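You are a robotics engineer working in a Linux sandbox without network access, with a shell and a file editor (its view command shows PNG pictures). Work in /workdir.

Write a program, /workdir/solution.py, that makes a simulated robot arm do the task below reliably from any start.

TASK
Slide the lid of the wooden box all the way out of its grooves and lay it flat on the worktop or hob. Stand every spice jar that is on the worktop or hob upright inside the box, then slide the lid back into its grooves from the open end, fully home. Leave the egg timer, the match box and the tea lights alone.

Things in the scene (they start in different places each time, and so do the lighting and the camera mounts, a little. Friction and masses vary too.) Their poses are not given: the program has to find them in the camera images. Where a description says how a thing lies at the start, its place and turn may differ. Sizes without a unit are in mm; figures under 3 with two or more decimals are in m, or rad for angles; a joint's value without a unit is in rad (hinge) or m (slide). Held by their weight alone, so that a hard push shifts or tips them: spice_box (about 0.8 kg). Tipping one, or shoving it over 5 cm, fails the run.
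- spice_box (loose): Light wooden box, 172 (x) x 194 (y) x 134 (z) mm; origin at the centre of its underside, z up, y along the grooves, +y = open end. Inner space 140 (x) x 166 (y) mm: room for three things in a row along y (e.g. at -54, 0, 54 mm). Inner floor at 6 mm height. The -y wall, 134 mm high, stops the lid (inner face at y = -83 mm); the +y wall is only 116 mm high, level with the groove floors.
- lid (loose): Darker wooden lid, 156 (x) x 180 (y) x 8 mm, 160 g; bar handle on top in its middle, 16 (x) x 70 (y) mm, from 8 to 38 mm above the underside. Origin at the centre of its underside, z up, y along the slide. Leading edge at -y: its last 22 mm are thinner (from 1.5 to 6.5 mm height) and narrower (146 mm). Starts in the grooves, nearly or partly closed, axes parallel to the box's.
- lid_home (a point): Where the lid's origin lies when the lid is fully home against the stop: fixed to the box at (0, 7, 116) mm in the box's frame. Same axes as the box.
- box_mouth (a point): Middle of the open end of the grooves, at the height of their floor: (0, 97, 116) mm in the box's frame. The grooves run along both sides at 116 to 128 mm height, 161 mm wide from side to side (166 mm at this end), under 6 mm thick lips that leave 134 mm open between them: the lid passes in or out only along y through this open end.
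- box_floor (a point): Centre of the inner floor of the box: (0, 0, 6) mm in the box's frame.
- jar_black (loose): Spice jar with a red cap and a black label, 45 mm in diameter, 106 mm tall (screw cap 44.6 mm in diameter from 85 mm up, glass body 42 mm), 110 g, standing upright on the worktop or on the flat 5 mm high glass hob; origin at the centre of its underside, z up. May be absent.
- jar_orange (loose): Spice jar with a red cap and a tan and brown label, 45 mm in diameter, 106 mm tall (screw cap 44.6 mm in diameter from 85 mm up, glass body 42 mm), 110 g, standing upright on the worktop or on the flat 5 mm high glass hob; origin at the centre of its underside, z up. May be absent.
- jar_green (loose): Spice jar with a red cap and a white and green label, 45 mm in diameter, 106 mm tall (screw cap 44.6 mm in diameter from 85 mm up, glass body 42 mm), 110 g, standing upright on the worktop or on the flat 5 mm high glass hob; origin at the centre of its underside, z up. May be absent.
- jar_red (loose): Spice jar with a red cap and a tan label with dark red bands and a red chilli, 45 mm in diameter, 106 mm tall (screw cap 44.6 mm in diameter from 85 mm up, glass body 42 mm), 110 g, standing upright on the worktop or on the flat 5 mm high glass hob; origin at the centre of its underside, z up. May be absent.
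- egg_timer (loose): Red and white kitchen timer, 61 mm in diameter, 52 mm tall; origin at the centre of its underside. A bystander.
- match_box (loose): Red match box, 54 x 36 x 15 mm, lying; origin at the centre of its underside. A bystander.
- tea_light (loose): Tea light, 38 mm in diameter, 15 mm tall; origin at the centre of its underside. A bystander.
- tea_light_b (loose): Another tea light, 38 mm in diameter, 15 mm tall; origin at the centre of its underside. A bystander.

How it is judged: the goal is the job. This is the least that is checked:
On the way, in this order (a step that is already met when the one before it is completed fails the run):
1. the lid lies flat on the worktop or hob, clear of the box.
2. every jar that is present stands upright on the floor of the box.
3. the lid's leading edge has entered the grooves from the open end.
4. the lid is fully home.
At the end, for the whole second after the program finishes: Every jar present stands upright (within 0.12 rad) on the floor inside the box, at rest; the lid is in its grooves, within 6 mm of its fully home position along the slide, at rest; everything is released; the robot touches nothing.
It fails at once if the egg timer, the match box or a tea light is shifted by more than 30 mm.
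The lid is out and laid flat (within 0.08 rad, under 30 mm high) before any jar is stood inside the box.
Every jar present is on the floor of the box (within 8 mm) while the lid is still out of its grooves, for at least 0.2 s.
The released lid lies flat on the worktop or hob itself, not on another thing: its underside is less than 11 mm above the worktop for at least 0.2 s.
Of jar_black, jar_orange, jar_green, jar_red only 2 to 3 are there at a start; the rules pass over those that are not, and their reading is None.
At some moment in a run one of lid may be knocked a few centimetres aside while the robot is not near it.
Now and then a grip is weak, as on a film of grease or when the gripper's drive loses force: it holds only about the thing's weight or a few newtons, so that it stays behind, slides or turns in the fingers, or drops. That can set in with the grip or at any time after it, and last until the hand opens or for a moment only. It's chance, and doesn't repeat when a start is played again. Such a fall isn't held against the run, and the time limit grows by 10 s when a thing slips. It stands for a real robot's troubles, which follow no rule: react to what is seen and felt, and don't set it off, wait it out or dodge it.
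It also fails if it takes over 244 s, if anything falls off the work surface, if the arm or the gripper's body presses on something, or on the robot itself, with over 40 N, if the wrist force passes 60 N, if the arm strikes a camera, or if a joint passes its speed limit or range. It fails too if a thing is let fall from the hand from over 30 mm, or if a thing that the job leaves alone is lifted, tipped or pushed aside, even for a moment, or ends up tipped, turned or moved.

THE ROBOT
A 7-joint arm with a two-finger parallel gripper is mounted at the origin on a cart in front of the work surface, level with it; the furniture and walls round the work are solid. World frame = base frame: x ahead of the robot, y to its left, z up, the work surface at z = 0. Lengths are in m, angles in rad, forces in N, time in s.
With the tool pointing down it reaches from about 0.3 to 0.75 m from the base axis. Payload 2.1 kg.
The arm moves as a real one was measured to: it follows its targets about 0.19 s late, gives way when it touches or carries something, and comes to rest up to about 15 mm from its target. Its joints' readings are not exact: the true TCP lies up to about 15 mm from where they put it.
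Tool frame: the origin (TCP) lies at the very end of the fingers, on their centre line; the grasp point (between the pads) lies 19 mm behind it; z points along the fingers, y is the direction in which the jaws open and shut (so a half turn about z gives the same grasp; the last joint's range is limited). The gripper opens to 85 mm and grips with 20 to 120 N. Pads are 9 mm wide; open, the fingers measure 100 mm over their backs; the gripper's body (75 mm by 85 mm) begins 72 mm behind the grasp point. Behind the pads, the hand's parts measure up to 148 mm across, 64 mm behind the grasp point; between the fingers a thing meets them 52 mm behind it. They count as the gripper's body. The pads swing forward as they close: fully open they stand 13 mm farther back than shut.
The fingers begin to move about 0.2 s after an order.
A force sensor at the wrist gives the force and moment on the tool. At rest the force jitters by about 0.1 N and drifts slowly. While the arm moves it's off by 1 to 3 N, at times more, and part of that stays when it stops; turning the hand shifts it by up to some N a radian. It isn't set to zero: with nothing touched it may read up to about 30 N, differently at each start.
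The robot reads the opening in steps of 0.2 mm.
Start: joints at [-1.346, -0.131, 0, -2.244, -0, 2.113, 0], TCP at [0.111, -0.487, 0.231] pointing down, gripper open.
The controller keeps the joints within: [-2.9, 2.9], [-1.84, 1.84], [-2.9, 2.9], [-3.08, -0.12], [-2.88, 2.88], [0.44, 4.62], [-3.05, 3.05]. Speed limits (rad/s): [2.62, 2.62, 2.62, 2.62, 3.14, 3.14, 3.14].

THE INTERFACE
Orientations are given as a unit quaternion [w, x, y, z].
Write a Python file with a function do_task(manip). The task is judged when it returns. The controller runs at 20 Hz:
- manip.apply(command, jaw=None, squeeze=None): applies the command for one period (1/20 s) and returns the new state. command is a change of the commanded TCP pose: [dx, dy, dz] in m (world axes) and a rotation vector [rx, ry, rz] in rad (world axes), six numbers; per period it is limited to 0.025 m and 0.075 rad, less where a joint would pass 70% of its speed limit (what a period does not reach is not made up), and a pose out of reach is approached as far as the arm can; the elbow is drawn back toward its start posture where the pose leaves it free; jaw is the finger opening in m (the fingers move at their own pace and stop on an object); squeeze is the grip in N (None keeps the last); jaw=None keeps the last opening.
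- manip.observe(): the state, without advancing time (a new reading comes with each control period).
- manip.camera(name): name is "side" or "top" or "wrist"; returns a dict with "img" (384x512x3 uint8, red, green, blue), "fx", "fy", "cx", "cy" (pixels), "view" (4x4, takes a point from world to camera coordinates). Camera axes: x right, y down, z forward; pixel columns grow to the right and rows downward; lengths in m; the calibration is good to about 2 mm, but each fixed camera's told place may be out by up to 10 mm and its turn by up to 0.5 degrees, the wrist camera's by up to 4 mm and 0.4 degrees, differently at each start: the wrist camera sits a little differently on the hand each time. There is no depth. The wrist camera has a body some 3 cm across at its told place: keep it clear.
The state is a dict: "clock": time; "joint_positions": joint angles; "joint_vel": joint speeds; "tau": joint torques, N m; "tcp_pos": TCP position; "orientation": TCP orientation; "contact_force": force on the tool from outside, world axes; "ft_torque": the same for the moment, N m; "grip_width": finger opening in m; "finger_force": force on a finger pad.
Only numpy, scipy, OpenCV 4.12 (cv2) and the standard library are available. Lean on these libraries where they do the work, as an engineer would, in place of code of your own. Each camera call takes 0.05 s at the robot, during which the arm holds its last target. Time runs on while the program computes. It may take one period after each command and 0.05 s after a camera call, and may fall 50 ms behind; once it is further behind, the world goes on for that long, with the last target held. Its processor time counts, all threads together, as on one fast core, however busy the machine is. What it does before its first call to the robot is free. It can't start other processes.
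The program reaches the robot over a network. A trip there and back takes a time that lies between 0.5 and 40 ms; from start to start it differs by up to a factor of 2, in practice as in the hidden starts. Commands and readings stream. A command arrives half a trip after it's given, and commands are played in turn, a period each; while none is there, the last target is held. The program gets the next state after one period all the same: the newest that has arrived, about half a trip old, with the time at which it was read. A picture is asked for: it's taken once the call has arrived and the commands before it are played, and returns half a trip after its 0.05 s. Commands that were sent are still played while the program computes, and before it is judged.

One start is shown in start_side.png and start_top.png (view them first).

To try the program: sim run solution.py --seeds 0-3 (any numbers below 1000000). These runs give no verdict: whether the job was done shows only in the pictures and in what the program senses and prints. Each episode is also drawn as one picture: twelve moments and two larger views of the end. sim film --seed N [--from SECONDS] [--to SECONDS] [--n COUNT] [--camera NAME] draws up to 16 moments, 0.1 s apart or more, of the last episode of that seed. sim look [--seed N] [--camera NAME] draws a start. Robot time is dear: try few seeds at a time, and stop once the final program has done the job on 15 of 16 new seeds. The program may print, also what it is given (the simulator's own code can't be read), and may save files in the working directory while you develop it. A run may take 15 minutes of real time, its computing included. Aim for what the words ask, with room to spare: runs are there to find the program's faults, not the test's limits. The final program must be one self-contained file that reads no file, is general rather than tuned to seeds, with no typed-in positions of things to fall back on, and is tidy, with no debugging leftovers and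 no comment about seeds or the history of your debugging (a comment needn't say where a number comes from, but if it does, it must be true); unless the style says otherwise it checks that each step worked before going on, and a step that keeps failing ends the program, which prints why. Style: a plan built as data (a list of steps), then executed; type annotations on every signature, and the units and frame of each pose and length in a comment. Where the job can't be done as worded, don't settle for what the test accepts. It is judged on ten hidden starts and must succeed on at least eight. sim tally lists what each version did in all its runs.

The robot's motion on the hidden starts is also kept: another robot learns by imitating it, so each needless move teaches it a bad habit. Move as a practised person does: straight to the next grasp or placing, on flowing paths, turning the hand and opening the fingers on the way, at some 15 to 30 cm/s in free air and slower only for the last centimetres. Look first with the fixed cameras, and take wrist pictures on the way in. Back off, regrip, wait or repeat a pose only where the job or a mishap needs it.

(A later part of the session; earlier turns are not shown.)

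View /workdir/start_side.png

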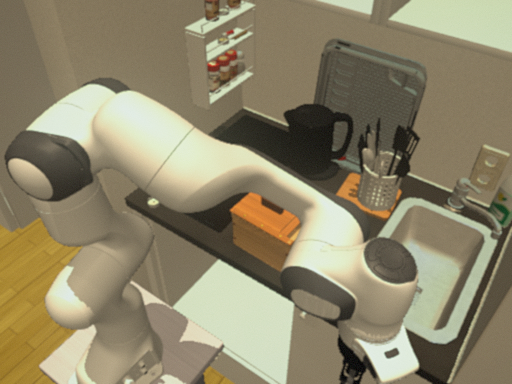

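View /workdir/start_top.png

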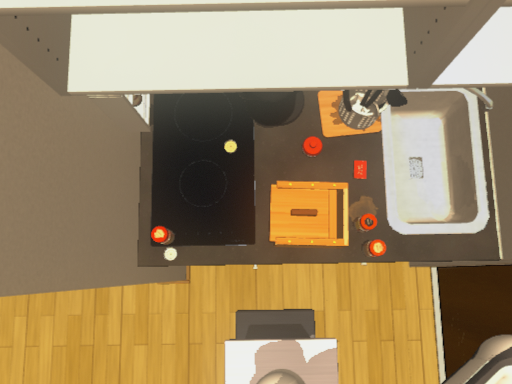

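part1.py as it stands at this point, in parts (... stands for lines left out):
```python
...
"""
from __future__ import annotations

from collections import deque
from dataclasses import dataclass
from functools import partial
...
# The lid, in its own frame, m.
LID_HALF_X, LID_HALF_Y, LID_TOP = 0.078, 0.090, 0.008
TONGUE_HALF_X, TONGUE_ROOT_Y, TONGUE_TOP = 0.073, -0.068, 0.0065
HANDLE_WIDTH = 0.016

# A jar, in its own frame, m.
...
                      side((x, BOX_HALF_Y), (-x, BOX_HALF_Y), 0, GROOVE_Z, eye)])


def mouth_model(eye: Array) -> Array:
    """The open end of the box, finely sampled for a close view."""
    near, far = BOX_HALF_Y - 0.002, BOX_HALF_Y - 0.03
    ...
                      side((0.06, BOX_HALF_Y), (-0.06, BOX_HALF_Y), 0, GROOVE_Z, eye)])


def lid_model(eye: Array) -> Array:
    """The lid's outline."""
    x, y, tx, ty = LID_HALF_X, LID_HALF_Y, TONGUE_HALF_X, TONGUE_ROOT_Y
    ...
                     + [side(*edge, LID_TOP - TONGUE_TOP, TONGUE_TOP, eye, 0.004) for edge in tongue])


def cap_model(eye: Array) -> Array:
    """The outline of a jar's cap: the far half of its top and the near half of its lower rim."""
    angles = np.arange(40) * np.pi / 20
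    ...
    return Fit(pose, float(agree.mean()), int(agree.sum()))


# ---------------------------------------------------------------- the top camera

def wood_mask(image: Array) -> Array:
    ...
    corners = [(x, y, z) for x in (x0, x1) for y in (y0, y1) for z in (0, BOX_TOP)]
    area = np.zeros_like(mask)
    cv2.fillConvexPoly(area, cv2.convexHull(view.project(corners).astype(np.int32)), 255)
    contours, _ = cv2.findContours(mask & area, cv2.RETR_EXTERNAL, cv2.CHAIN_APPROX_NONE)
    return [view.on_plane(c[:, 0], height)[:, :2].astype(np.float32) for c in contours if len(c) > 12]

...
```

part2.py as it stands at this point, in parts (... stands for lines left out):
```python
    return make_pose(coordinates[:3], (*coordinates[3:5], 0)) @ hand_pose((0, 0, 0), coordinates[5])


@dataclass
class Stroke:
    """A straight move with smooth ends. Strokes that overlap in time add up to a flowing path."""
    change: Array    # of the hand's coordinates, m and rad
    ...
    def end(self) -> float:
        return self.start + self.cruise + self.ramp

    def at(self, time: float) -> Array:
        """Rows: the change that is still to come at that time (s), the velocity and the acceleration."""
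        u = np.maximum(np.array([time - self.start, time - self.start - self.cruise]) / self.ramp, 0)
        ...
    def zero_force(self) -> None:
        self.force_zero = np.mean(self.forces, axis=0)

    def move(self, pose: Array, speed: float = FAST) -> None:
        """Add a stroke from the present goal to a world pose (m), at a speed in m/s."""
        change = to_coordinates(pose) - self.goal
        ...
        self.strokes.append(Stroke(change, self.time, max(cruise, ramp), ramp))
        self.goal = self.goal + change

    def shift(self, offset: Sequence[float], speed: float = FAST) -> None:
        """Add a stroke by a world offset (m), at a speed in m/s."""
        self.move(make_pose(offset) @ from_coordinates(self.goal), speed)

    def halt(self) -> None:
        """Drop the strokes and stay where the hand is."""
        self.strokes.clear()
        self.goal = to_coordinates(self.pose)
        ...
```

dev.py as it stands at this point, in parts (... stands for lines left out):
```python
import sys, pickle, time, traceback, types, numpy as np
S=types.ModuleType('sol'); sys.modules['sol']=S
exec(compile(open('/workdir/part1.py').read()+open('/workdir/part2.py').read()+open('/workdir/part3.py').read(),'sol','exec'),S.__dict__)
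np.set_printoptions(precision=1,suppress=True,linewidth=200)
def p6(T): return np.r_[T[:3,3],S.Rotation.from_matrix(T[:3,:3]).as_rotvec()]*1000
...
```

```bash
cd /workdir; python3 - <<'E'
s=open('part1.py').read()
a=s.index("def mouth_model");b=s.index("def lid_model")
s=s[:a]+s[b:]
s=s.replace("HANDLE_WIDTH = 0.016","HANDLE_WIDTH, HANDLE_TOP = 0.016, 0.038")
s=s.replace('''    contours, _ = cv2.findContours(mask & area,''','''    if view.hidden is not None:
        area[view.hidden > 0] = 0
    contours, _ = cv2.findContours(mask & area,''')
s=s.replace("# ---------------------------------------------------------------- the top camera","# ---------------------------------------------------------------- finding things without a guess")
open('part1.py','w').write(s)
s=open('part2.py').read()
a=s.index("    def at(self");b=s.index("class Arm")
s=s[:a]+'''    def at(self, time: float | Array) -> Array:
        """The change still to come, the velocity and the acceleration at a time or times (s)."""
        u = np.maximum(np.subtract.outer(time, (self.start, self.start + self.cruise)) / self.ramp, 0)
        v = np.minimum(u, 1)
        curves = [(v ** 3 - v ** 4 / 2 + u - v) * self.ramp, 3 * v ** 2 - 2 * v ** 3, 6 * v * (1 - v) / self.ramp]
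        done, velocity, acceleration = np.array(curves) @ (1, -1) / self.cruise
        return np.multiply.outer((1 - done, velocity, acceleration), self.change)


'''+s[b:]
a=s.index("    def move(self");b=s.index("    def shift(")
s=s[:a]+'''    def stroke_to(self, pose: Array, speed: float) -> Stroke:
        """A stroke, starting now, from the present goal to a world pose (m) at a speed in m/s."""
        change = to_coordinates(pose) - self.goal
        cruise = max(np.linalg.norm(change[:3]) / speed, np.linalg.norm(change[3:]) / TURN_RATE)
        ramp = float(np.clip(np.sqrt(cruise * speed / 0.6), 0.15, 0.15 + speed))
        return Stroke(change, self.time, max(cruise, ramp), ramp)

    def preview(self, pose: Array) -> Array:
        """World points (m) of the TCP's path if a move to that world pose began now."""
        stroke = self.stroke_to(pose, FAST)
        times = np.arange(self.time, stroke.end, PERIOD / 2)
        return (self.goal + stroke.change - sum(s.at(times)[0] for s in [*self.strokes, stroke]))[:, :3]

    def move(self, pose: Array, speed: float = FAST) -> None:
        """Add a stroke to a world pose (m), at a speed in m/s."""
        self.strokes.append(self.stroke_to(pose, speed))
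        self.goal = self.goal + self.strokes[-1].change

'''+s[b:]
s=s.replace('''    def halt(self) -> None:
        """Drop the strokes and stay where the hand is."""''','''    def brake(self) -> None:
        """Replace the strokes with a smooth stop."""
        to_go, velocity, _ = self.progress()
        ramp = 0.3
        self.strokes = [Stroke(velocity * ramp, self.time - ramp, ramp, ramp)]
        self.goal = self.goal - to_go + velocity * ramp / 2

    def halt(self) -> None:
        """On a touch: drop the strokes and stay where the hand is."""''')
open('part2.py','w').write(s)
E
cat > part3.py <<'E'


# ---------------------------------------------------------------- the job

LID_GRIP = hand_pose((0, 0, LID_TOP + 0.005), np.pi / 2)  # the hand in the lid's frame, camera over the leading edge
JAR_GRIP_Z = 0.073                   # m, the TCP above the jar's underside
LID_JAW, JAR_JAW, RELEASE_JAW = 0.045, 0.068, 0.058  # finger openings, m
LID_SQUEEZE, JAR_SQUEEZE, FIRM_SQUEEZE = 60.0, 45.0, 100.0  # N
LID_WEIGHT = 1.6                     # N
SLIDE_Z = GROOVE_Z + 0.002           # m, box frame: the lid's underside when it is midway in the grooves
MOUTH_Y = BOX_HALF_Y + LID_HALF_Y    # m, box frame: the lid's origin when its leading edge is at the mouth
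OUT_Y = MOUTH_Y + 0.014              # m, box frame: and when it is just clear
CLEAR_Z = BOX_TOP + 0.025            # m, box frame: a carried jar's underside as it passes over the rim
LOOK_Z = 0.195                       # m above the worktop: the TCP when the wrist camera looks down at things
BOX_HALF, LID_HALF = (BOX_HALF_X, BOX_HALF_Y), (LID_HALF_X, LID_HALF_Y)


def gap_to_rectangle(points: Array, pose: Array, half: Sequence[float]) -> Array:
    """Distances (m) from world x, y points to a level rectangle with that world pose and half sizes (m)."""
    local = (points[..., :2] - pose[:2, 3]) @ pose[:2, :2]
    return np.linalg.norm(np.maximum(np.abs(local) - half, 0), axis=-1)


def levelled(pose: Array, pivot: Sequence[float] = (0, 0, 0)) -> Array:
    """The world pose turned level about a point (m) of its own frame."""
    return make_pose(transform(pose, pivot), (0, 0, yaw_of(pose))) @ make_pose(np.negative(pivot))


def raised(pose: Array, height: float) -> Array:
    """The world pose moved up by `height` (m)."""
    return make_pose((0, 0, height)) @ pose


def block(half_x: float, half_y: float, top: float) -> Array:
    """Corners (m) of a block that stands on its frame's origin."""
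    return np.array(list(product((-half_x, half_x), (-half_y, half_y), (0, top))))


@dataclass
class Jar:
    pose: Array                      # world, m
    slot: tuple[float, float]        # its place in the box: x, y in the box's frame, m
    stowed: bool = False
    lost: bool = False               # its pose is only a guess


class Job:
    """What is known of the scene (world poses, m), and the actions that the plan is made of."""

    def __init__(self, manip: Any) -> None:
        self.manip = manip
        top, wrist = to_view(manip.camera("top")), to_view(manip.camera("wrist"))
        self.box, lid_y = find_box(top)
        self.lid = self.box @ make_pose((0, lid_y, GROOVE_Z))
        self.lid_lost = False
        self.clutter = find_clutter(top)         # x, y points
        places = find_jars(top)
        if len(places) not in SLOTS:
            raise Mishap(f"the top camera shows {len(places)} jars")
        # Those on the hob come first, since the lid is laid down beside them.
        places.sort(key=lambda place: (place[1] < self.box[1, 3], abs(place[1] - self.box[1, 3])))
        self.jars = [Jar(make_pose(place), slot) for place, slot in zip(places, SLOTS[len(places)])]
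        self.first_box = self.box                # as the top camera saw it
        self.top_offset = np.zeros(3)            # m, from the top camera's world to the arm's
        self.aligned = False
        self.held: Jar | str | None = None       # a jar, "lid" or nothing
        self.held_in_hand = np.eye(4)
        self.failed_entries = 0

        self.arm = Arm(manip)
        pads = fit_pose(wrist, pads_model, self.arm.pose, (0.003, 0.003, 0.003, FIXED, FIXED, FIXED))
        self.hand_in_told_camera = wrist.world_in_camera @ self.arm.pose
        self.hand_in_camera = wrist.world_in_camera @ (pads.pose if pads.good else self.arm.pose)

    # ---- looking

    def look(self) -> tuple[View, Array]:
        """A wrist picture, and the hand's world pose (m) when it was taken."""
        view = to_view(self.manip.camera("wrist"))
        hand = relative(view.world_in_camera, self.hand_in_told_camera) @ self.arm.skew
        view.world_in_camera = self.hand_in_camera @ np.linalg.inv(hand)
        half = self.arm.state["grip_width"] / 2
        finger = [(0.007, half - 0.002, 0), (0.007, half + 0.009, 0), (0.013, half + 0.02, -0.045),
                  (0.009, half - 0.002, -0.06), (0.015, half + 0.02, -0.065)]
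        links = [(0.017, half, -0.06), (0.017, half + 0.03, -0.058), (0.02, 0.0, -0.085), (0.02, 0.075, -0.08)]
        for part, sign in product((finger, links), (1, -1)):  # corners in the tool frame, m
            view.cover(transform(hand, [(flip * x, sign * y, z) for x, y, z in part for flip in (1, -1)]))
        view.hidden[-35:] = 1
        return view, hand

    def look_from_top(self) -> View:
        """A top picture, with its camera shifted into the arm's world."""
        view = to_view(self.manip.camera("top"))
        view.world_in_camera = view.world_in_camera @ make_pose(-self.top_offset)
        return view

    def align(self, view: View, hand: Array, sigma: Sequence[float]) -> None:
        """Tie the arm's world to the top camera's by a wrist picture of the untouched box.

        The box is level and heads as the top camera saw it: any turn from that is the hand's own.
        """
        fit = fit_pose(view, box_model, self.box, sigma)
        DBG('box', view, box_model, fit, self.box)
        if not fit.good:
            raise Mishap("the wrist camera does not show the box")
        turn = np.eye(4)
        turn[:3, :3] = hand[:3, :3].T @ self.first_box[:3, :3] @ fit.pose[:3, :3].T @ hand[:3, :3]
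        self.arm.correct_skew(turn)
        view.world_in_camera = self.hand_in_camera @ np.linalg.inv(hand @ turn)
        box = hand @ turn @ relative(hand, fit.pose)
        change = box[:3, 3] - self.box[:3, 3]
        self.box, self.lid = box, make_pose(change) @ self.lid
        self.top_offset, self.clutter = self.top_offset + change, self.clutter + change[:2]
        for jar in self.jars:
            jar.pose = make_pose(change) @ jar.pose

    def see_box(self, view: View, model: Model, spread: float = 0.005) -> bool:
        """Update the box's pose from a wrist picture; it may have moved by about `spread` (m)."""
        fit = fit_pose(view, model, self.box, (spread, spread, 0.002, 0.004, 0.004, 3 * spread))
        DBG('box', view, model, fit, self.box)
        if fit.good:
            self.box = levelled(fit.pose, (0, 0, BOX_TOP))
        return fit.good

    def see_lid_in_grooves(self, view: View) -> bool:
        """Find how far out the lid is, by the part of it that stands out of the box."""
        view.cover(transform(self.box, block(0.1, BOX_HALF_Y - 0.008, 0) + (0, 0, GROOVE_Z + LID_TOP)))

        def fit_at(y: float) -> Fit:
            droop = 0.004 / max(MOUTH_Y - y - 0.022, 0.02) if y > BOX_HALF_Y else 0.0  # rad, once it overhangs
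            guess = self.box @ make_pose((0, BOX_HALF_Y, GROOVE_Z), (-droop, 0, 0)) @ make_pose((0, y - BOX_HALF_Y, 0))
            fit = fit_pose(view, lid_model, guess, (0.002, 0.012, 0.0003 + 0.03 * droop, FIXED + 0.4 * droop, FIXED, 0.005))
            DBG('lid', view, lid_model, fit, guess, relative(self.box, fit.pose))
            return fit

        fit = fit_at(min(self.lid_in_box()[1], MOUTH_Y - 0.025))
        if self.lid_lost or not fit.good:
            fit = max([fit, *map(fit_at, np.arange(HOME_Y, MOUTH_Y - 0.02, 0.03))], key=lambda f: f.count * f.support ** 2)
        if fit.good:
            self.lid = fit.pose
        return fit.good

    def see_loose_lid(self, view: View, spread: float) -> bool:
        """Find where the lid lies: within about `spread` (m) of its last pose, or else anywhere in view."""
        view.cover(transform(self.box, block(BOX_HALF_X + 0.004, BOX_HALF_Y + 0.004, BOX_TOP)))

        def fit_at(guess: Array, sigma: Sequence[float]) -> Fit:
            fit = fit_pose(view, lid_model, guess, sigma)
            DBG('lid', view, lid_model, fit, guess)
            return fit

        def convincing(fit: Fit) -> bool:
            return fit.support > 0.7 and fit.count > 60

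        fit = fit_at(self.lid, (spread, spread, 0.002, 0.015, 0.015, 5 * spread))
        height = self.box[2, 3] + HOB_TOP
        patches = [] if convincing(fit) else blobs(view, wood_mask(view.image), height + LID_TOP)
        if patches:
            (x, y), _, degrees = cv2.minAreaRect(max(patches, key=cv2.contourArea))
            turn = (np.radians(degrees) - yaw_of(self.lid) + np.pi / 4) % (np.pi / 2) - np.pi / 4
            for pitch in (0.0, -0.3, 0.3, -0.6):  # rad: it may lean on something
                guess = make_pose((x, y, height + LID_HALF_Y * abs(np.sin(pitch))), (0, 0, yaw_of(self.lid) + turn))
                lean = 0.08 if pitch else 0.03
                fit = fit_at(guess @ make_pose(rotvec=(pitch, 0, 0)), (0.012, 0.016, 0.1 * lean, lean, 0.03, 0.04))
                if convincing(fit):
                    break
        if convincing(fit):
            self.lid = fit.pose if tilt_of(fit.pose) > 0.02 else levelled(fit.pose)
        return convincing(fit)

    def see_lid_in_hand(self) -> bool:
        """Measure how the lid sits in the fingers; False unless its leading edge stands free."""
        view, hand = self.look()
        guess = hand @ self.held_in_hand
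        for sigma in ((0.002, 0.006, 0.003, 0.03, 0.004, 0.02), (0.002, 0.015, 0.01, 0.1, 0.01, 0.03)):
            fit = fit_pose(view, lid_model, guess, sigma)
            edge = fit_pose(view, leading_edge_model, fit.pose, [FIXED] * 6)
            DBG('lid_in_hand', view, lid_model, fit, guess, relative(self.box, fit.pose))
            ahead = view.project(transform(fit.pose, leading_edge_model(view.eye)[:, :3] - (0, 0.002, 0)))
            u, v = ahead[view.shows(ahead)].round().astype(int).T
            if fit.support > 0.7 and edge.good and np.mean(wood_mask(view.image)[v, u] > 0) < 0.5:
                self.held_in_hand, self.lid = relative(hand, fit.pose), fit.pose
                return True
        return False

    def see_cap(self, view: View, guess: Array, spread: float, rise: float = 0.003) -> Fit:
        """Fit a standing jar near a world pose; it may be out by about `spread` sideways and `rise` upward, m."""
        fit = fit_pose(view, cap_model, guess, (spread, spread, rise, FIXED, FIXED, FIXED))
        DBG('jar', view, cap_model, fit, guess)
        return fit

    # ---- what is known

    def lid_in_box(self) -> Array:
        """The lid's origin in the box's frame, m."""
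        return relative(self.box, self.lid)[:3, 3]

    def lid_is_in_grooves(self) -> bool:
        _, y, z = self.lid_in_box()
        return bool(y < MOUTH_Y - 0.015 and z > GROOVE_Z - 0.03)

    def lid_is_laid(self) -> bool:
        """Whether the lid lies released and flat on the worktop or hob, clear of the box."""
        outline = transform(self.lid, lid_model(np.zeros(3))[:, :3])
        return bool(self.held != "lid" and tilt_of(self.lid) < 0.05 and self.lid_in_box()[2] < 0.009
                    and gap_to_rectangle(outline, self.box, BOX_HALF).min() > 0.012)

    def is_in_box(self, jar: Jar) -> bool:
        return bool(gap_to_rectangle(jar.pose[:3, 3], self.box, (LIP_X, INNER_Y)) == 0)

    # ---- the hand

    def grip(self, thing: Jar | str, width: float, squeeze: float) -> None:
        """Close on a thing of that width (m) with a force in N, and watch the grip from then on."""
        arm = self.arm
        self.held, arm.jaw, arm.squeeze = thing, 0.0, squeeze
        arm.wait(lambda: arm.state["finger_force"] > 5 and arm.state["grip_width"] < width + 0.001, 1.0)
        arm.tick()

        def watch() -> None:
            if abs(arm.state["grip_width"] - width) > 0.007:
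                raise Mishap("it is not between the fingers")
            if arm.state["finger_force"] < 0.6 * squeeze:
                arm.squeeze = FIRM_SQUEEZE
        arm.watch = watch
        watch()

    def release(self, jaw: float) -> None:
        """Open the fingers to `jaw` (m)."""
        arm = self.arm
        self.held, arm.watch, arm.jaw = None, None, jaw
        if not arm.wait(lambda: arm.state["finger_force"] < 1 and arm.state["grip_width"] > jaw - 0.012, 1.5):
            raise Mishap("the fingers did not open")

    def travel(self, hover: Array, hanging: float = 0.0) -> None:
        """Head for a world pose (m) in an arc: rise, and start across as soon as that clears everything.

        hanging: how far (m) the load reaches below the TCP.
        """
        arm = self.arm
        start = arm.goal - arm.to_go
        things = [(self.box, BOX_HALF, BOX_TOP), (levelled(self.lid), LID_HALF, HANDLE_TOP)]
        things += [(jar.pose, (CAP_RADIUS, CAP_RADIUS), JAR_HEIGHT) for jar in self.jars if jar is not self.held]

        def clear() -> bool:
            path = arm.preview(hover)
            path = path[np.linalg.norm(path[:, :2] - start[:2], axis=1) > 0.003]
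            return all((path[gap_to_rectangle(path, pose, half) < 0.05, 2] - hanging > pose[2, 3] + top + 0.012).all()
                       for pose, half, top in things)

        if arm.goal[2] < hover[2, 3] - 0.01:
            arm.shift((0, 0, hover[2, 3] - arm.goal[2]))
        arm.run(lambda: arm.goal[2] - arm.to_go[2] > min(start[2] + 0.015, hover[2, 3] - 0.03) and clear())
        arm.move(hover)

    def set_down(self, pose: Array) -> float:
        """Lower the hand toward a world pose (m) until its load rests; returns how far above it (m) that is."""
        arm = self.arm
        arm.zero_force()
        arm.move(raised(pose, 0.007), 0.18)
        arm.run(lambda: arm.time_left < 0.2 or arm.force[2] > 6)
        if arm.force[2] <= 6:
            arm.shift((0, 0, -0.017), SLOW)
            arm.run(lambda: arm.force[2] > (2.5 if arm.pose[2, 3] < pose[2, 3] + 0.007 else 6))
        arm.halt()
        DBG('touch', arm.pose[2, 3] - pose[2, 3])
        return float(arm.pose[2, 3] - pose[2, 3])

    def stand_aside(self) -> View:
        """Draw the hand back off the worktop, and take a top picture."""
        arm = self.arm
        bearing = np.clip(np.arctan2(arm.goal[1], arm.goal[0]), -0.5, 0.3)
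        self.travel(hand_pose((0.31 * np.cos(bearing), 0.31 * np.sin(bearing), 0.25), bearing + np.pi / 2))
        arm.arrive(0.01)
        return self.look_from_top()

    def recover(self) -> None:
        """After a mishap: come to a stop, and if the hand has lost its load, note where."""
        arm = self.arm
        arm.brake()
        if self.held is None:
            return
        try:
            arm.watch()
        except Mishap:
            if isinstance(self.held, Jar):
                self.held.pose, self.held.lost = arm.pose @ self.held_in_hand, True
            else:
                self.lid, self.lid_lost = arm.pose @ self.held_in_hand, True
            self.held, arm.watch, arm.jaw = None, None, JAR_JAW

    # ---- the lid

    def hand_for_lid(self, y: float, z: float = SLIDE_Z) -> Array:
        """The hand's world pose that holds the lid in line with the grooves at y, z (m, box frame)."""
        return self.box @ make_pose((0, y, z)) @ np.linalg.inv(self.held_in_hand)

    def find_lid(self) -> None:
        """Look down on where the lid was lost: it is still in the grooves, or has come down near there."""
        x, y, z = self.lid_in_box()
        near_grooves = z > GROOVE_Z - 0.02 and y < OUT_Y + 0.02
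        height = GROOVE_Z + 0.13 if near_grooves else LOOK_Z
        self.travel(self.box @ hand_pose((x, y, height), np.pi / 2))
        self.arm.arrive(0.01)
        found = False
        if y > MOUTH_Y - 0.07:
            last, self.lid = self.lid, levelled(raised(self.lid, HOB_TOP - z))
            found = self.see_loose_lid(self.look()[0], 0.015)
            self.lid = self.lid if found else last
        if near_grooves and not found:
            view, _ = self.look()
            self.see_box(view, box_model, 0.008)
            found = self.see_lid_in_grooves(view)
        if not found and not self.see_loose_lid(self.stand_aside(), 0.015):
            raise Mishap("no camera shows the lid")
        self.lid_lost = False

    def reach_for_lid(self) -> None:
        """Come down around the handle, correcting the aim by two wrist pictures on the way in."""
        arm = self.arm
        in_grooves = self.lid_is_in_grooves()
        above = 0.11 if in_grooves else 0.16
        if in_grooves or arm.goal[2] > self.lid[2, 3] + 0.1:
            self.travel(raised(self.lid @ LID_GRIP, above))
        arm.jaw = LID_JAW
        moments = (lambda: arm.time_left < 0.25, lambda: arm.to_go[2] > -0.085)
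        sigmas = ((0.012, 0.012, 0.008, 0.015, 0.015, 0.025), (0.003, 0.003, 0.003, 0.008, 0.008, 0.008))
        for due, sigma in zip(moments, sigmas):
            arm.run(due)
            view, hand = self.look()
            if not self.aligned:
                self.align(view, hand, sigma)
            seen = self.see_lid_in_grooves(view) if in_grooves else self.see_loose_lid(view, sigma[0])
            if not seen and (not in_grooves or due is moments[-1]):
                self.lid_lost = True
                raise Mishap("the lid is not where it was")
            target = self.lid @ LID_GRIP
            if np.linalg.norm(target[:2, 3] - arm.goal[:2]) > 0.03:
                arm.move(raised(target, arm.goal[2] - target[2, 3]))
                arm.run(lambda: arm.time_left < 0.3)
            arm.move(target, 0.14 if in_grooves else 0.18)
        self.aligned = True
        arm.arrive(0.0025)

    def grip_lid(self) -> None:
        _, along, height = relative(self.lid, self.arm.pose)[:3, 3]
        self.held_in_hand = np.linalg.inv(make_pose((0, along, height - LID_GRIP[2, 3])) @ LID_GRIP)
        self.grip("lid", HANDLE_WIDTH, LID_SQUEEZE)
        self.arm.zero_force()
        self.arm.force_zero[2] -= LID_WEIGHT

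    def slide(self, y: float, speed: float, limit: float) -> bool:
        """Slide the lid toward y (m, box frame) at a speed in m/s, yielding to the grooves' sides.

        Returns as the stroke nears its end (True), or once it is resisted with `limit` N (False).
        """
        arm, axes = self.arm, self.box[:3, :3]
        distance = y - relative(self.box, from_coordinates(arm.goal) @ self.held_in_hand)[1, 3]
        arm.shift(axes[:, 1] * distance, speed)
        ramp = arm.strokes[-1].ramp
        while arm.time_left > ramp * 0.7:
            arm.tick()
            self.lid = arm.pose @ self.held_in_hand
            force = arm.force @ axes
            if -np.sign(distance) * force[1] > limit:
                arm.halt()
                return False
            excess = np.clip(force - np.clip(force, -1.5, 1.5), -4, 4) * (1, 0, 1)
            arm.goal[:3] += axes @ excess * 0.003 * PERIOD
        return True

    def slide_lid_out(self) -> None:
        arm = self.arm
        arm.move(self.hand_for_lid(self.lid_in_box()[1]), SLOW)
        for extra in (0.0, 0.012, 0.024, 0.036):  # m: the handle may have slid in the fingers
            if not self.slide(OUT_Y + extra, 0.13, 5):
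                self.release(LID_JAW)
                raise Mishap("the lid jams")
            arm.arrive(0.005)
            if self.see_lid_in_hand() and self.lid_in_box()[1] > MOUTH_Y + 0.005:
                return
        raise Mishap("the lid does not come clear of the box")

    def resting_place(self) -> Array:
        """A world pose (m) for the lid, flat on the hob, near where it is and clear of everything."""
        jars = np.array([jar.pose[:2, 3] for jar in self.jars])
        rim = transform(self.box, [(x, BOX_HALF_Y, 0) for x in np.linspace(-BOX_HALF_X, BOX_HALF_X, 9)])
        things = np.vstack([jars, rim[:, :2], self.clutter])
        room = np.repeat([CAP_RADIUS + 0.03, 0.03, 0.035], [len(jars), len(rim), len(self.clutter)])
        x0, x1, y0, y1 = HOB
        spots = np.mgrid[x0 + 0.06:x1 - 0.14:0.01, y0 + 0.04:y1 - 0.12:0.005].reshape(2, -1).T + self.top_offset[:2]
        choices = []
        for yaw in (yaw_of(self.lid), yaw_of(self.lid) / 2, 0.0):
            gaps = gap_to_rectangle(things - spots[:, None], make_pose(rotvec=(0, 0, yaw)), LID_HALF)
            cost = (10 * np.maximum(room - gaps, 0).max(axis=1) + np.linalg.norm(spots - self.lid[:2, 3], axis=1)
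                    + 0.1 * abs(yaw - yaw_of(self.lid)))
            choices.append((cost.min(), *spots[cost.argmin()], yaw))
        _, x, y, yaw = min(choices)
        DBG('park', np.array(min(choices)))
        return make_pose((x, y, self.box[2, 3] + HOB_TOP), (0, 0, yaw))

    def lay_lid_down(self) -> None:
        arm = self.arm
        target = self.resting_place() @ np.linalg.inv(self.held_in_hand)
        arm.move(raised(target, max(arm.goal[2] - target[2, 3], 0.03)), 0.2)
        arm.run(lambda: np.linalg.norm(arm.to_go[:2]) < 0.015)
        height = self.set_down(target)
        if height > 0.025:
            raise Mishap("something is under the lid")
        self.lid = levelled(raised(arm.pose @ self.held_in_hand, -height))
        self.release(LID_JAW)
        if abs(height) > 0.006:
            self.lid_lost = True
            raise Mishap("the lid did not touch down where it should")

    def offer_lid(self) -> None:
        """Bring the lid before the mouth, in line with the grooves as it is seen to sit in the fingers."""
        arm = self.arm
        z = SLIDE_Z + (0.0, 0.002, -0.002)[self.failed_entries % 3]
        self.lid = arm.pose @ self.held_in_hand
        back = max(OUT_Y - self.lid_in_box()[1], 0) if self.lid_in_box()[2] < GROOVE_Z - 0.01 else 0.0
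        arm.shift(back * self.box[:3, 1] + (0, 0, self.hand_for_lid(OUT_Y, z)[2, 3] - arm.goal[2]), 0.16)
        arm.run(lambda: arm.to_go[2] < 0.08)
        arm.move(self.hand_for_lid(OUT_Y + 0.003, z), 0.15)
        for _ in range(4):
            arm.arrive(0.004)
            before = self.held_in_hand
            if not self.see_lid_in_hand():
                arm.shift(0.012 * self.box[:3, 1], 0.1)
                continue
            moved = relative(before, self.held_in_hand)
            if relative(self.lid, arm.pose)[2, 3] > HANDLE_TOP - 0.008 or tilt_of(self.held_in_hand @ DOWN) > 0.2:
                break
            if abs(transform(moved, (0, -LID_HALF_Y, 0))[2]) < 0.003 and tilt_of(moved) < 0.03:
                arm.move(self.hand_for_lid(MOUTH_Y + 0.005, z), 0.04)
                arm.run(lambda: arm.time_left < 0.15)
                arm.wait(lambda: abs(arm.error[2]) < 0.0012 and np.abs(arm.error[3:]).max() < 0.012, 0.8)
                return
            arm.move(self.hand_for_lid(OUT_Y + 0.003, z), 0.08)
        self.lay_lid_down()
        raise Mishap("the lid sits badly in the fingers")

    def enter_grooves(self) -> None:
        arm = self.arm
        arm.zero_force()
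        entered = self.slide(MOUTH_Y - 0.04, 0.045, 1.8)
        if entered:  # a caught lid can push the box along with too little force to feel
            fit = fit_pose(self.look()[0], box_model, self.box, (0.003, 0.005, 0.001, FIXED, FIXED, 0.01))
            DBG('entered', fit.support, fit.count, relative(self.box, fit.pose)[:3, 3])
            entered = fit.count >= 12
        if not entered:
            self.failed_entries += 1
            arm.brake()
            self.slide(OUT_Y + 0.003, 0.08, 5)
            self.lid = from_coordinates(arm.goal) @ self.held_in_hand
            if self.failed_entries % 2 == 0:
                self.lay_lid_down()
                self.travel(self.box @ hand_pose((0, 0.03, 0.25), np.pi / 2))
                arm.arrive(0.01)
                self.see_box(self.look()[0], open_box_model, 0.02)
            raise Mishap("the lid caught at the mouth")

    def push_lid_home(self) -> None:
        """Slide the lid in, slowly for the last centimetre, until the stop is felt."""
        if self.lid_in_box()[1] < HOME_Y + 0.02 or self.slide(HOME_Y + 0.008, 0.13, 4):
            self.slide(HOME_Y - 0.008, 0.025, 1.8)
        DBG('stop', self.lid_in_box())
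        self.arm.halt()
        self.release(LID_JAW)

    def check_lid_home(self) -> None:
        """Lift the hand away, looking at the closed box."""
        self.arm.shift((0, 0, 0.11))
        self.arm.arrive(0.01)
        view, _ = self.look()
        if not (self.see_box(view, box_model, 0.008) and self.see_lid_in_grooves(view)):
            self.lid_lost = True
            raise Mishap("the wrist camera does not show the closed box")
        if self.lid_in_box()[1] > HOME_Y + 0.003:
            raise Mishap("the lid is short of home")

    # ---- the jars

    def jar_yaw(self, jar: Jar) -> float:
        """The hand's heading (rad) for a jar: near the box's, with room beside the walls and other jars."""
        preferred = yaw_of(self.box) + np.pi / 2

        def cost(yaw: float) -> float:
            hand = hand_pose(jar.pose[:3, 3], yaw)
            fingers = transform(hand, list(product((-0.01, 0.01), (-0.052, -0.035, 0.035, 0.052), [0])))
            bulk = transform(hand, [(0.04, 0.085, 0), (0.085, 0.04, 0), (0.02, 0.072, 0), (0.02, -0.072, 0)])
            if self.is_in_box(jar):
                to_box = ((LIP_X, INNER_Y) - np.abs(transform(np.linalg.inv(self.box), fingers)[:, :2])).min()
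            else:
                to_box = gap_to_rectangle(fingers, self.box, BOX_HALF).min()
            gaps = [to_box, WALL_Y + self.top_offset[1] - bulk[:, 1].max()]
            gaps += [np.linalg.norm(fingers[:, :2] - other.pose[:2, 3], axis=1).min() - CAP_RADIUS
                     for other in self.jars if other is not jar]
            return abs(yaw - preferred) + 100 * max(0.018 - min(gaps), 0)
        return min(preferred + np.linspace(-1.8, 1.0, 29), key=cost)

    def find_jar(self, jar: Jar) -> None:
        """Look down on where a jar was lost, and if it does not stand near there, from the top."""
        def is_new(place: Array) -> bool:
            return all(np.linalg.norm(place[:2] - other.pose[:2, 3]) > 0.03 for other in self.jars if other is not jar)

        arm = self.arm
        jar.pose = make_pose((*jar.pose[:2, 3], self.box[2, 3] + 0.004))
        self.travel(hand_pose((*jar.pose[:2, 3], self.box[2, 3] + LOOK_Z + 0.02), arm.goal[5]))
        arm.arrive(0.01)
        arm.wait(lambda: False, 0.2)
        fit = self.see_cap(self.look()[0], jar.pose, 0.02, 0.005)
        places = [fit.pose[:3, 3]] if fit.support > 0.8 and fit.count > 20 and is_new(fit.pose[:3, 3]) else []
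        if not places:
            places = [place + (0, 0, self.box[2, 3]) for place in find_jars(self.stand_aside()) if is_new(place)]
        if not places:
            raise Mishap("the jar no longer stands on the worktop")
        jar.pose, jar.lost = make_pose(places[0]), False
        off_slot = np.linalg.norm(relative(self.box, jar.pose)[:2, 3] - jar.slot)
        jar.stowed = self.is_in_box(jar) and bool(off_slot < 0.006 or jar is self.jars[-1])

    def grasp_jar(self, jar: Jar) -> None:
        """Come down around the cap, correcting the aim by two wrist pictures on the way in, and grip."""
        arm = self.arm
        grip = hand_pose((0, 0, JAR_GRIP_Z), self.jar_yaw(jar))
        self.travel(raised(jar.pose @ grip, 0.11))
        arm.jaw = RELEASE_JAW if self.is_in_box(jar) else JAR_JAW
        for spread, due in ((0.008, lambda: arm.time_left < 0.25), (0.003, lambda: arm.to_go[2] > -0.055)):
            arm.run(due)
            fit = self.see_cap(self.look()[0], jar.pose, spread)
            if not fit.good:
                jar.lost = True
                raise Mishap("the jar is not where it was")
            jar.pose = make_pose(fit.pose[:3, 3])
            arm.move(jar.pose @ grip, 0.16)
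        arm.arrive(0.003)
        self.held_in_hand = relative(arm.pose, jar.pose)
        self.grip(jar, 2 * CAP_RADIUS, JAR_SQUEEZE)

    def stow_jar(self, jar: Jar) -> None:
        """Carry the jar over the rim, look at it and the box, and stand it in its place."""
        arm = self.arm

        def hand_at(z: float) -> Array:
            return self.box @ hand_pose((*jar.slot, z + JAR_GRIP_Z), np.pi / 2)

        self.travel(hand_at(CLEAR_Z), JAR_GRIP_Z)
        arm.run(lambda: arm.time_left < 0.2)
        view, hand = self.look()
        carried = self.see_cap(View(view.image, view.intrinsics, view.world_in_camera), hand @ self.held_in_hand, 0.002, 0.008)
        sag = hand[2, 3] - carried.pose[2, 3] - JAR_GRIP_Z if carried.good else 0.0
        view.cover(transform(carried.pose, block(0.024, 0.024, JAR_HEIGHT)))
        if not (self.see_box(view, open_box_model) or self.see_box(view, open_box_model, 0.02)):
            raise Mishap("the wrist camera does not show the box")
        arm.move(hand_at(CLEAR_Z))
        arm.run(lambda: np.linalg.norm(arm.to_go[:2]) < 0.015)
        if self.set_down(hand_at(BOX_FLOOR + sag)) > 0.022:
            raise Mishap("the jar met something above the box's floor")
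        jar.pose = self.box @ make_pose((*jar.slot, BOX_FLOOR))
        self.release(RELEASE_JAW)

    def check_jar_stands(self, jar: Jar) -> None:
        """Look at the jar as the hand leaves it."""
        arm = self.arm
        arm.shift((0, 0, self.box[2, 3] + LOOK_Z - arm.goal[2]), 0.2)
        arm.run(lambda: arm.pose[2, 3] > jar.pose[2, 3] + JAR_HEIGHT)
        view, _ = self.look()
        fit = self.see_cap(view, jar.pose, 0.004)
        if not fit.good or abs(fit.pose[2, 3] - jar.pose[2, 3]) > 0.006:
            jar.lost = True
            raise Mishap("the jar does not stand in its place")
        jar.pose, jar.stowed = make_pose(fit.pose[:3, 3]), True

    def glance_at_lid(self) -> None:
        """See with the top camera whether the lid has moved, if the arm leaves it in view."""
        view = self.look_from_top()
        last = self.lid
        if self.see_loose_lid(view, 0.005):
            self.lid = raised(self.lid, last[2, 3] - self.lid[2, 3])


# ---------------------------------------------------------------- the plan

MAX_MISHAPS = 5                      # per stage


@dataclass
class Step:
    """An action that raises Mishap unless it worked. Its stage then starts over."""
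    stage: str
    name: str
    action: Callable[[], None]
    needed: Callable[[], bool] = lambda: True


def jar_steps(job: Job, jar: Jar, stage: str) -> list[Step]:
    return [Step(stage, "find it again", partial(job.find_jar, jar), lambda: jar.lost),
            Step(stage, "grasp it", partial(job.grasp_jar, jar), lambda: not jar.stowed and job.held is None),
            Step(stage, "stand it in the box", partial(job.stow_jar, jar), lambda: not jar.stowed),
            Step(stage, "check that it stands", partial(job.check_jar_stands, jar), lambda: not jar.stowed)]


def make_plan(job: Job) -> list[Step]:
    def empty_handed() -> bool:
        return job.held is None

    def lid_to_take() -> bool:
        return empty_handed() and not job.lid_is_laid()

    def lid_outside() -> bool:
        return not job.lid_is_in_grooves()

    opening, closing = "opening the box", "closing the box"
    plan = [Step(opening, "find the lid again", job.find_lid, lambda: job.lid_lost),
            Step(opening, "reach for the lid", job.reach_for_lid, lid_to_take),
            Step(opening, "grip the handle", job.grip_lid, lid_to_take),
            Step(opening, "slide the lid out", job.slide_lid_out, job.lid_is_in_grooves),
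            Step(opening, "lay the lid down", job.lay_lid_down, lambda: not empty_handed())]
    for number, jar in enumerate(job.jars, 1):
        plan += jar_steps(job, jar, f"stowing jar {number}")
    return plan + [
        Step("fetching the lid", "glance at it", job.glance_at_lid),
        Step(closing, "find the lid again", job.find_lid, lambda: job.lid_lost),
        Step(closing, "reach for the lid", job.reach_for_lid, empty_handed),
        Step(closing, "grip the handle", job.grip_lid, empty_handed),
        Step(closing, "bring the lid to the mouth", job.offer_lid, lid_outside),
        Step(closing, "enter the grooves", job.enter_grooves, lid_outside),
        Step(closing, "push the lid home", job.push_lid_home),
        Step(closing, "check that it is home", job.check_lid_home)]


def execute(job: Job, plan: list[Step]) -> None:
    mishaps: Counter[str] = Counter()
    index = 0
    while index < len(plan):
        step = plan[index]
        try:
            if step.needed():
                DBG('step', step.name, job)
                step.action()
            index += 1
        except Mishap as mishap:
            print(f"{step.stage}, {step.name}: {mishap}")
            job.recover()
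            mishaps[step.stage] += 1
            if mishaps[step.stage] >= MAX_MISHAPS:
                job.arm.watch = None
                job.arm.run()
                raise Mishap(f"{step.stage} failed {MAX_MISHAPS} times") from mishap
            index = [other.stage for other in plan].index(step.stage)


def DBG(*a): pass


def do_task(manip: Any) -> None:
    try:
        job = Job(manip)
        execute(job, make_plan(job))
    except Mishap as mishap:
        print(f"Gave up: {mishap}.")
    else:
        print(f"Done: {len(job.jars)} jars stand in the box and the lid is home.")
E
python3 - <<'E'
s=open('/workdir/part1.py').read()
s=s.replace("from collections import deque","from collections import Counter, deque")
s=s.replace("def cap_model",'''def leading_edge_model(eye: Array) -> Array:
    """The lid's leading edge alone."""
    return line((-0.05, -LID_HALF_Y, TONGUE_TOP), (0.05, -LID_HALF_Y, TONGUE_TOP), WOOD, 0.004)


def cap_model''')
open('/workdir/part1.py','w').write(s)
s=open('/workdir/part3.py').read()
s=s.replace("@dataclass\nclass Jar","@dataclass(eq=False)\nclass Jar")
open('/workdir/part3.py','w').write(s)
s=open('/workdir/dev.py').read()
s=s.replace("[-600:]","[-1500:]")
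open('/workdir/dev.py','w').write(s)
E
sim run dev.py --seeds 1,3,5,7 > out.txt; cut -c1-170 out.txt | grep -v ' box \[.* 0\.[6-9]\| jar \[.* \(0\.[89]\|1\.0\)'
```

```text
seed 1: ran (48.48 s, 0.11 s of it while the program computed)
  peaks (forces smoothed over 0.04 s; joint_speed as a share of its limit): {'wrist_N': 20.93, 'joint_speed': 0.38}
  printed:
    0.16 == reach for the lid
    2.81    box [542.7 -54.8   5.3 -12.8  -3.  140.4] d [ 12.1  15.5   5.3 -13.   -2.3  28.2] 0.56 90
    2.81    lid [538.2 -19.9 121.2   0.   -0.  112.2] d [-0. -0.  0. -0. -0.  0.] 0.0 0 [  0.   33.2 116.   -0.   -0.    0. ]
    2.81    lid [541.6 -60.4 121.2   0.   -0.  110.9] d [ -1.2 -14.4  -0.    0.    0.   -1.3] 0.82 33 [ -1.2  -7.4 116.    0.    0.   -1.3]
    2.81    lid [537.8 -16.1 121.2   0.   -0.  112.2] d [ 0.  0.  0. -0. -0.  0.] 0.0 0 [  0.  37. 116.  -0.  -0.   0.]
    2.81    lid [534.4  13.7 121.2   0.   -0.  112.2] d [ 0.  0.  0. -0. -0.  0.] 0.0 0 [  0.  67. 116.  -0.  -0.   0.]
    2.81    lid [531.   43.5 121.2   0.   -0.  112.2] d [ 0.  0.  0. -0. -0.  0.] 0.0 0 [  0.  97. 116.  -0.  -0.   0.]
    2.81    lid [ 527.7   73.1  118.1 -105.2   -5.9  112.1] d [ 0.  0.  0. -0. -0.  0.] 0.0 0 [   0.   126.8  112.8 -105.3    0.     0. ]
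    2.81    lid [ 524.5  101.9  109.3 -199.8  -11.2  111.8] d [ 0.  0.  0. -0. -0.  0.] 0.0 0 [   0.   155.8  104.1 -200.    -0.     0. ]
    3.17    box [542.2 -52.4   4.7  -3.3  -1.1 111.3] d [ 0.4  0.5 -0.5 -3.4 -0.9 -0.9] 0.54 90
    3.17    lid [545.5 -59.2 120.6   0.   -0.  112.1] d [ 2.7 -0.5 -0.  -0.  -0.  -0.1] 0.85 34 [  2.7  -7.9 116.   -0.   -0.   -0.1]
    3.92 == grip the handle
    4.42 == slide the lid out
    6.37    lid_in_hand [516.7 148.3 124.4 -12.7 -10.2 109.8] d [  0.6   1.4   0.5 -13.1  -0.1  -4.1] 0.9 82 [ -2.7 201.6 119.8 -13.3  -9.5  -2.4]
    6.37 == lay the lid down
    6.37    park [ 16.7 514.5 164.9 109.9]
    6.82    touch 98.1
    opening the box, lay the lid down: something is under the lid
    6.82 == lay the lid down
    6.82    park [ 16.7 514.5 164.9 109.9]
    7.37    touch 66.9
    opening the box, lay the lid down: something is under the lid
    7.37 == lay the lid down
    7.37    park [ 16.7 514.5 164.9 109.9]
    8.12    touch 33.5
    opening the box, lay the lid down: something is under the lid
    8.12 == lay the lid down
    8.12    park [ 16.7 514.5 164.9 109.9]
    9.12    touch -3.2
    9.47 == grasp it
    10.52    jar [501.5 325.2  10.6   0.    0.    0. ] d [-3.7 16.4  1.   0.   0.   0. ] 0.05 2
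    stowing jar 1, grasp it: the jar is not where it was
    10.52 == find it again
    11.18 == grasp it
    12.97 == stand it in the box
    14.63    box [545.4 -51.6   4.9  -0.7   0.2 104.1] d [ 3.4 -0.3  0.3 -0.7  0.2 -8.1] 0.45 76
    16.28    touch 2.4
    16.53 == check that it stands
    17.03 == grasp it
    18.14    jar [ 574.7 -243.6    4.6   -0.     0.    -0. ] d [-5.9 -4.1 -0.  -0.   0.  -0. ] 0.05 2
    stowing jar 2, grasp it: the jar is not where it was
    18.14 == find it again
    18.89    jar [ 549.2 -290.7    9.7    0.    -0.     0. ] d [-31.4 -51.1   0.1   0.   -0.    0. ] 0.07 3
    20.59 == grasp it
    22.05    jar [ 578.9 -242.7    5.5   -0.     0.     0. ] d [-2.6 -2.  -0.1 -0.   0.   0. ] 0.07 3
    stowing jar 2, grasp it: the jar is not where it was
    22.05 == find it again
    22.8 == grasp it
    24.71 == stand it in the box
    26.21    jar [545.7 -97.4 163.2  12.4   3.8  -1.7] d [-1.   1.3  1.6 -0.   0.  -0. ] 0.72 29
    27.71    touch -1.9
    27.96 == check that it stands
    28.47 == grasp it
    29.42    jar [ 490.2 -245.1    4.5   -0.    -0.    -0. ] d [ 8.6 -3.7 -0.1 -0.  -0.  -0. ] 0.1 4
    stowing jar 3, grasp it: the jar is not where it was
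    29.42 == find it again
    30.17 == grasp it
    32.08 == stand it in the box
    34.98    touch -1.0
    35.23 == check that it stands
    35.73    jar [ 560.6 -135.6   12.4   -0.    -0.   105.8] d [-0.6  6.8  1.1 -0.  -0.  -0. ] 0.35 13
    stowing jar 3, check that it stands: the jar does not stand in its place
    35.73 == find it again
    36.58 == glance at it
    36.64    lid [519.2 161.8   9.7  -0.1   0.3 109.9] d [ 1.6 -2.3  0.1 -0.1  0.3  3.4] 0.55 90
    36.64    lid [489.9 158.6  10.2   1.3   1.3 105. ] d [-0.2 -0.  -0.1  1.4  1.2 -1.5] 1.0 163
    36.64 == reach for the lid
    38.04    lid [494.  159.    9.6   0.2  -0.1 109.1] d [ 4.2 -0.  -0.   0.2 -0.1  4.1] 0.43 57
    38.04    lid [497.9 122.3  10.1   5.8 -18.6 109.2] d [ -0.4  -0.3  -0.3   4.8 -18.9  -0.3] 1.0 149
    38.89    lid [497.  124.    9.6   5.5  -2.5 112.6] d [-0.7  1.7 -0.5  5.4 -2.8  3.4] 1.0 128
    39.74 == grip the handle
    40.24 == bring the lid to the mouth
    41.35    lid_in_hand [526.6 111.5 118.8   3.5  -9.4 108.8] d [ 0.3  2.1 -2.5  8.  -0.2  8.6] 1.0 91 [  1.7 206.1 113.5   3.   -9.6   3. ]
    41.35    lid_in_hand [526.6 111.5 118.7   4.3  -9.8 108.5] d [ 0.3  2.1 -2.5  8.8 -0.5  8.4] 1.0 91 [  1.7 206.1 113.4   3.7 -10.    2.7]
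    41.7    lid_in_hand [523.6 119.4 120.2   3.8   0.4 120.2] d [ 0.4  2.1 -2.8  4.1 -0.2  7.4] 0.96 87 [ -0.5 214.3 114.8   3.8   0.2  14.3]
    42.15    lid_in_hand [525.1 112.6 121.4   5.2   2.8 106.7] d [-0.   0.   0.1  2.5  0.   0.4] 0.96 87 [  0.3 207.4 116.1   5.3   2.6   0.9]
    42.15    lid_in_hand [525.1 112.6 121.4   5.2   3.  106.8] d [-0.  -0.   0.1  2.5  0.1  0.5] 0.96 87 [  0.3 207.4 116.1   5.4   2.7   1. ]
    42.51    lid_in_hand [524.3 117.8 122.    3.3   1.8 110.5] d [-0.   0.   0.   0.7  0.   0.3] 0.95 86 [  0.1 212.6 116.7   3.4   1.6   4.7]
    43.16 == enter the grooves
    44.31    entered 695.7 32 [ 3.5  4.8 -0.6]
    44.31 == push the lid home
    45.86    stop [ -1.2   9.7 116.4]
    46.21 == check that it is home
    47.12    lid [544.4 -87.5 121.4  -0.    0.  137. ] d [-0.1 -3.3 -0.   0.   0.  -1.2] 1.0 19 [ -0.1   9.3 116.    0.    0.   -1.2]
    Done: 3 jars stand in the box and the lid is home.
    WEAK 14.98 15.08 3 [24]
    END 47.0583 r_3692292
seed 3: ran (31.9 s, 0.19 s of it while the program computed)
  peaks (forces smoothed over 0.04 s; joint_speed as a share of its limit): {'wrist_N': 6.37, 'joint_speed': 0.3}
  printed:
    0.3 == reach for the lid
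    2.85    lid [491.3 -95.8 121.7  -0.   -0.   -5.7] d [ 0.  -3.5 -0.  -0.  -0.   0.2] 1.0 14 [  0.   31.4 116.   -0.   -0.    0.2]
    3.21    lid [491.4 -95.4 122.   -0.   -0.   -5.7] d [-0.1  0.  -0.   0.  -0.   0.2] 0.86 18 [ -0.1  31.5 116.    0.   -0.    0.2]
    3.91 == grip the handle
    4.41 == slide the lid out
    6.06    lid_in_hand [490.5  77.3 125.8 -12.   -9.9  -5.7] d [ 0.4  4.9  0.8 -9.7  0.  -1.9] 0.79 71 [ -2.  204.2 119.8 -11.9 -10.    0.2]
    6.06 == lay the lid down
    6.06    park [ 32.4 488.9 109.7  -5.7]
    7.66    touch -1.7
    8.01 == grasp it
    10.87 == stand it in the box
    13.07    jar [482.9 -74.5 165.1  21.9  -5.4 379.7] d [ 0.7 -1.3  2.4 -0.   0.   0. ] 0.75 30
    14.52    touch -1.8
    14.77 == check that it stands
    15.28 == grasp it
    17.88 == stand it in the box
    20.78    touch -2.0
    21.03 == check that it stands
    21.53 == glance at it
    21.58    lid [489.  103.4  11.4   0.5  -0.7 -12.9] d [-3.  -7.1  0.4  0.5 -0.7 -6.9] 1.0 163
    21.58 == reach for the lid
    22.94    lid [494.3 105.7   9.3  -8.1  -6.1 -12. ] d [ 5.3  2.3 -1.7 -8.1 -6.2  1. ] 1.0 133
    23.59    lid [494.  108.1   9.4  -0.5  -1.7  -9.2] d [-0.3  2.5  0.1 -0.5 -1.7  2.7] 1.0 121
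    24.44 == grip the handle
    24.94 == bring the lid to the mouth
    26.05    lid_in_hand [494.3  77.8 121.3  -1.7 -11.4   0.6] d [ 0.4  1.9 -2.3  3.3 -0.2 10.6] 0.78 71 [  3.1 206.3 115.8  -1.7 -11.4   5.5]
    26.7 == enter the grooves
    27.85    entered 622.2 28 [ 3.8  6.1 -0.5]
    27.85 == push the lid home
    29.35    stop [ -2.9   9.8 116.8]
    29.7 == check that it is home
    30.6    lid [ 486.7 -123.5  121.9   -0.     0.    26.9] d [-0.1 -4.8 -0.   0.   0.  -1.2] 1.0 19 [ -0.1   8.4 116.    0.    0.   -1.2]
    Done: 2 jars stand in the box and the lid is home.
    END 30.55 r_3383727
seed 5: ran (31.13 s, 0.12 s of it while the program computed)
  peaks (forces smoothed over 0.04 s; joint_speed as a share of its limit): {'wrist_N': 5.53, 'joint_speed': 0.27}
  printed:
    0.16 == reach for the lid
    2.66    lid [ 526.5  -63.5  122.    -0.    -0.  -112. ] d [-0.  0.  0.  0.  0.  0.] 0.0 0 [ -0.   30.7 116.    0.    0.    0. ]
    2.66    lid [ 523.9  -87.1  122.    -0.    -0.  -112. ] d [0. 0. 0. 0. 0. 0.] 0.0 0 [ -0.   7. 116.   0.   0.   0.]
    2.66    lid [ 527.3  -57.2  122.    -0.    -0.  -112. ] d [ 0. -0.  0.  0.  0.  0.] 0.0 0 [ -0.  37. 116.   0.   0.   0.]
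    2.66    lid [ 530.6  -27.4  122.    -0.    -0.  -112. ] d [0. 0. 0. 0. 0. 0.] 0.0 0 [ -0.  67. 116.   0.   0.   0.]
    2.66    lid [ 534.     2.4  122.    -0.    -0.  -112. ] d [0. 0. 0. 0. 0. 0.] 0.0 0 [ -0.  97. 116.   0.   0.   0.]
    2.66    lid [ 537.3   32.   118.9 -105.2    5.9 -111.8] d [-0.  0.  0.  0.  0. -0.] 0.0 0 [  -0.   126.8  112.8 -105.3   -0.     0. ]
    2.66    lid [ 540.5   60.8  110.1 -199.8   11.2 -111.6] d [ 0.  0.  0. -0. -0.  0.] 0.0 0 [  -0.   155.8  104.1 -200.    -0.     0. ]
    3.02    lid [ 526.2  -63.4  121.3   -0.    -0.  -111.9] d [-0.5 -1.2 -0.   0.   0.   0. ] 0.83 15 [ -0.5  29.4 116.    0.    0.    0. ]
    3.72 == grip the handle
    4.22 == slide the lid out
    5.87    lid_in_hand [ 545.3  109.7  125.2   -9.3   -3.  -110.9] d [ 0.1  3.4  1.5 -9.8  0.1 -1.4] 1.0 89 [ -0.9 203.5 119.8  -9.1  -3.5   1.1]
    5.87 == lay the lid down
    5.87    park [  16.8  542.9  126.3 -110.8]
    7.27    touch -0.6
    7.62 == grasp it
    10.43 == stand it in the box
    13.97    touch -1.9
    14.22 == check that it stands
    14.73 == grasp it
    17.44 == stand it in the box
    20.34    touch -1.2
    20.59 == check that it stands
    21.09 == glance at it
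    21.15    lid [ 525.5  111.     9.5   -1.3    2.2 -113.8] d [-18.5 -18.1  -0.9  -1.4   2.1  -2.7] 0.32 52
    21.15    lid [609.4 103.1   9.4   0.5  10.6 -50. ] d [ 0.4  0.3 -0.6  0.3 10.6  0.5] 1.0 163
    21.15 == reach for the lid
    22.45    lid [611.9 106.2   9.6  -8.1  -4.8 -48.7] d [ 2.3  3.2 -0.7 -8.  -5.   1.3] 1.0 132
    23.11    lid [611.6 107.6  10.   -4.7   0.1 -47.8] d [-0.3  1.4  0.4 -4.7 -0.   0.9] 1.0 115
    23.71 == grip the handle
    24.21 == bring the lid to the mouth
    25.46    lid_in_hand [547.  110.6 125.4  -1.6  -1.  -97.5] d [ 0.1  1.7  1.2  2.9 -0.   8.4] 1.0 89 [  0.8 207.  120.3  -1.6  -1.   17. ]
    25.81 == enter the grooves
    26.96    entered 644.4 29 [ 1.6  6.2 -0.2]
    26.96 == push the lid home
    28.51    stop [ -1.   11.1 118.5]
    28.86 == check that it is home
    29.77    lid [ 523.8  -88.1  121.4   -0.    -0.  -114.3] d [ 0.  -4.2 -0.  -0.  -0.   0.3] 0.9 18 [  0.    6.5 116.   -0.   -0.    0.3]
    Done: 2 jars stand in the box and the lid is home.
    END 29.7083 r_3381842
seed 7: ran (33.36 s, 0.05 s of it while the program computed)
  peaks (forces smoothed over 0.04 s; joint_speed as a share of its limit): {'wrist_N': 5.71, 'joint_speed': 0.23}
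  printed:
    0.16 == reach for the lid
    2.81    lid [ 565.6  -58.   121.9   -0.    -0.  -122.2] d [-0.  -1.6 -0.  -0.  -0.   0.3] 0.81 17 [ -0.   53.5 116.   -0.   -0.    0.3]
    3.17    lid [ 566.1  -56.7  120.9   -0.    -0.  -122. ] d [ 0.1  0.6  0.   0.  -0.   0.4] 0.85 28 [  0.1  54.  116.    0.   -0.    0.4]
    3.87 == grip the handle
    4.37 == slide the lid out
    5.87    lid_in_hand [ 583.2   91.7  125.4    5.1   -4.6 -119.1] d [0.3 1.4 2.5 0.8 0.  1.9] 1.0 91 [ -1.  203.4 120.5   5.4  -4.3   3.4]
    5.87 == lay the lid down
    5.87    park [  22.4  598.8  107.8 -119.1]
    7.27    touch 0.9
    7.62 == grasp it
    10.32 == stand it in the box
    12.47    jar [557.1 -61.1 162.9  -3.9 -14.8  -3. ] d [-2.  -0.8 -0.2 -0.  -0.   0. ] 0.57 23
    13.93    touch -0.1
    14.18 == check that it stands
    14.68 == grasp it
    18.08 == stand it in the box
    20.49    jar [ 546.7 -131.6  164.9    7.5  -15.8  286.5] d [-0.8 -2.7  1.6 -0.   0.  -0. ] 0.7 28
    21.94    touch -1.7
    22.19 == check that it stands
    22.69 == glance at it
    22.74    lid [ 603.   109.9   10.     0.4    1.3 -150.4] d [  0.6   2.4   0.1   0.3   1.3 -32.5] 0.31 51
    22.74    lid [ 548.   119.8   11.1    1.9   -1.7 -197.3] d [-0.1  0.1  0.3  2.1 -1.5 -0.4] 1.0 163
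    22.74 == reach for the lid
    24.1    lid [ 551.7  122.9    9.7    5.6   -3.7 -197.2] d [ 3.   3.8 -0.1  5.9 -3.1  0.1] 0.99 129
    24.75    lid [ 551.2  124.     9.8   11.8   -1.1 -194.3] d [-0.7  1.   0.1 11.8  0.   3. ] 1.0 120
    25.5 == grip the handle
    26.0 == bring the lid to the mouth
    27.11    lid_in_hand [ 584.    89.8  120.7    7.9  -13.5 -128.1] d [ 0.3 -0.4 -1.7 12.6 -0.1  6.4] 1.0 91 [  1.4 202.9 114.9   8.7 -13.   -5. ]
    28.06 == enter the grooves
    29.21    entered 613.6 27 [ 2.6  2.7 -1.2]
    29.21 == push the lid home
    30.81    stop [ -1.4   8.7 118.8]
    31.16 == check that it is home
    32.06    lid [ 558.8 -105.   121.6   -0.    -0.  -113.8] d [ 0.  -2.3 -0.  -0.  -0.   0. ] 0.95 19 [  0.    7.9 116.   -0.   -0.    0. ]
    Done: 2 jars stand in the box and the lid is home.
    END 32.0083 r_3458978
seed 1 drawn, picture: /workdir/pics/film_38_1.png
seed 3 drawn, picture: /workdir/pics/film_38_3.png
seed 5 drawn, picture: /workdir/pics/film_38_5.png
seed 7 drawn, picture: /workdir/pics/film_38_7.png
4 run
```

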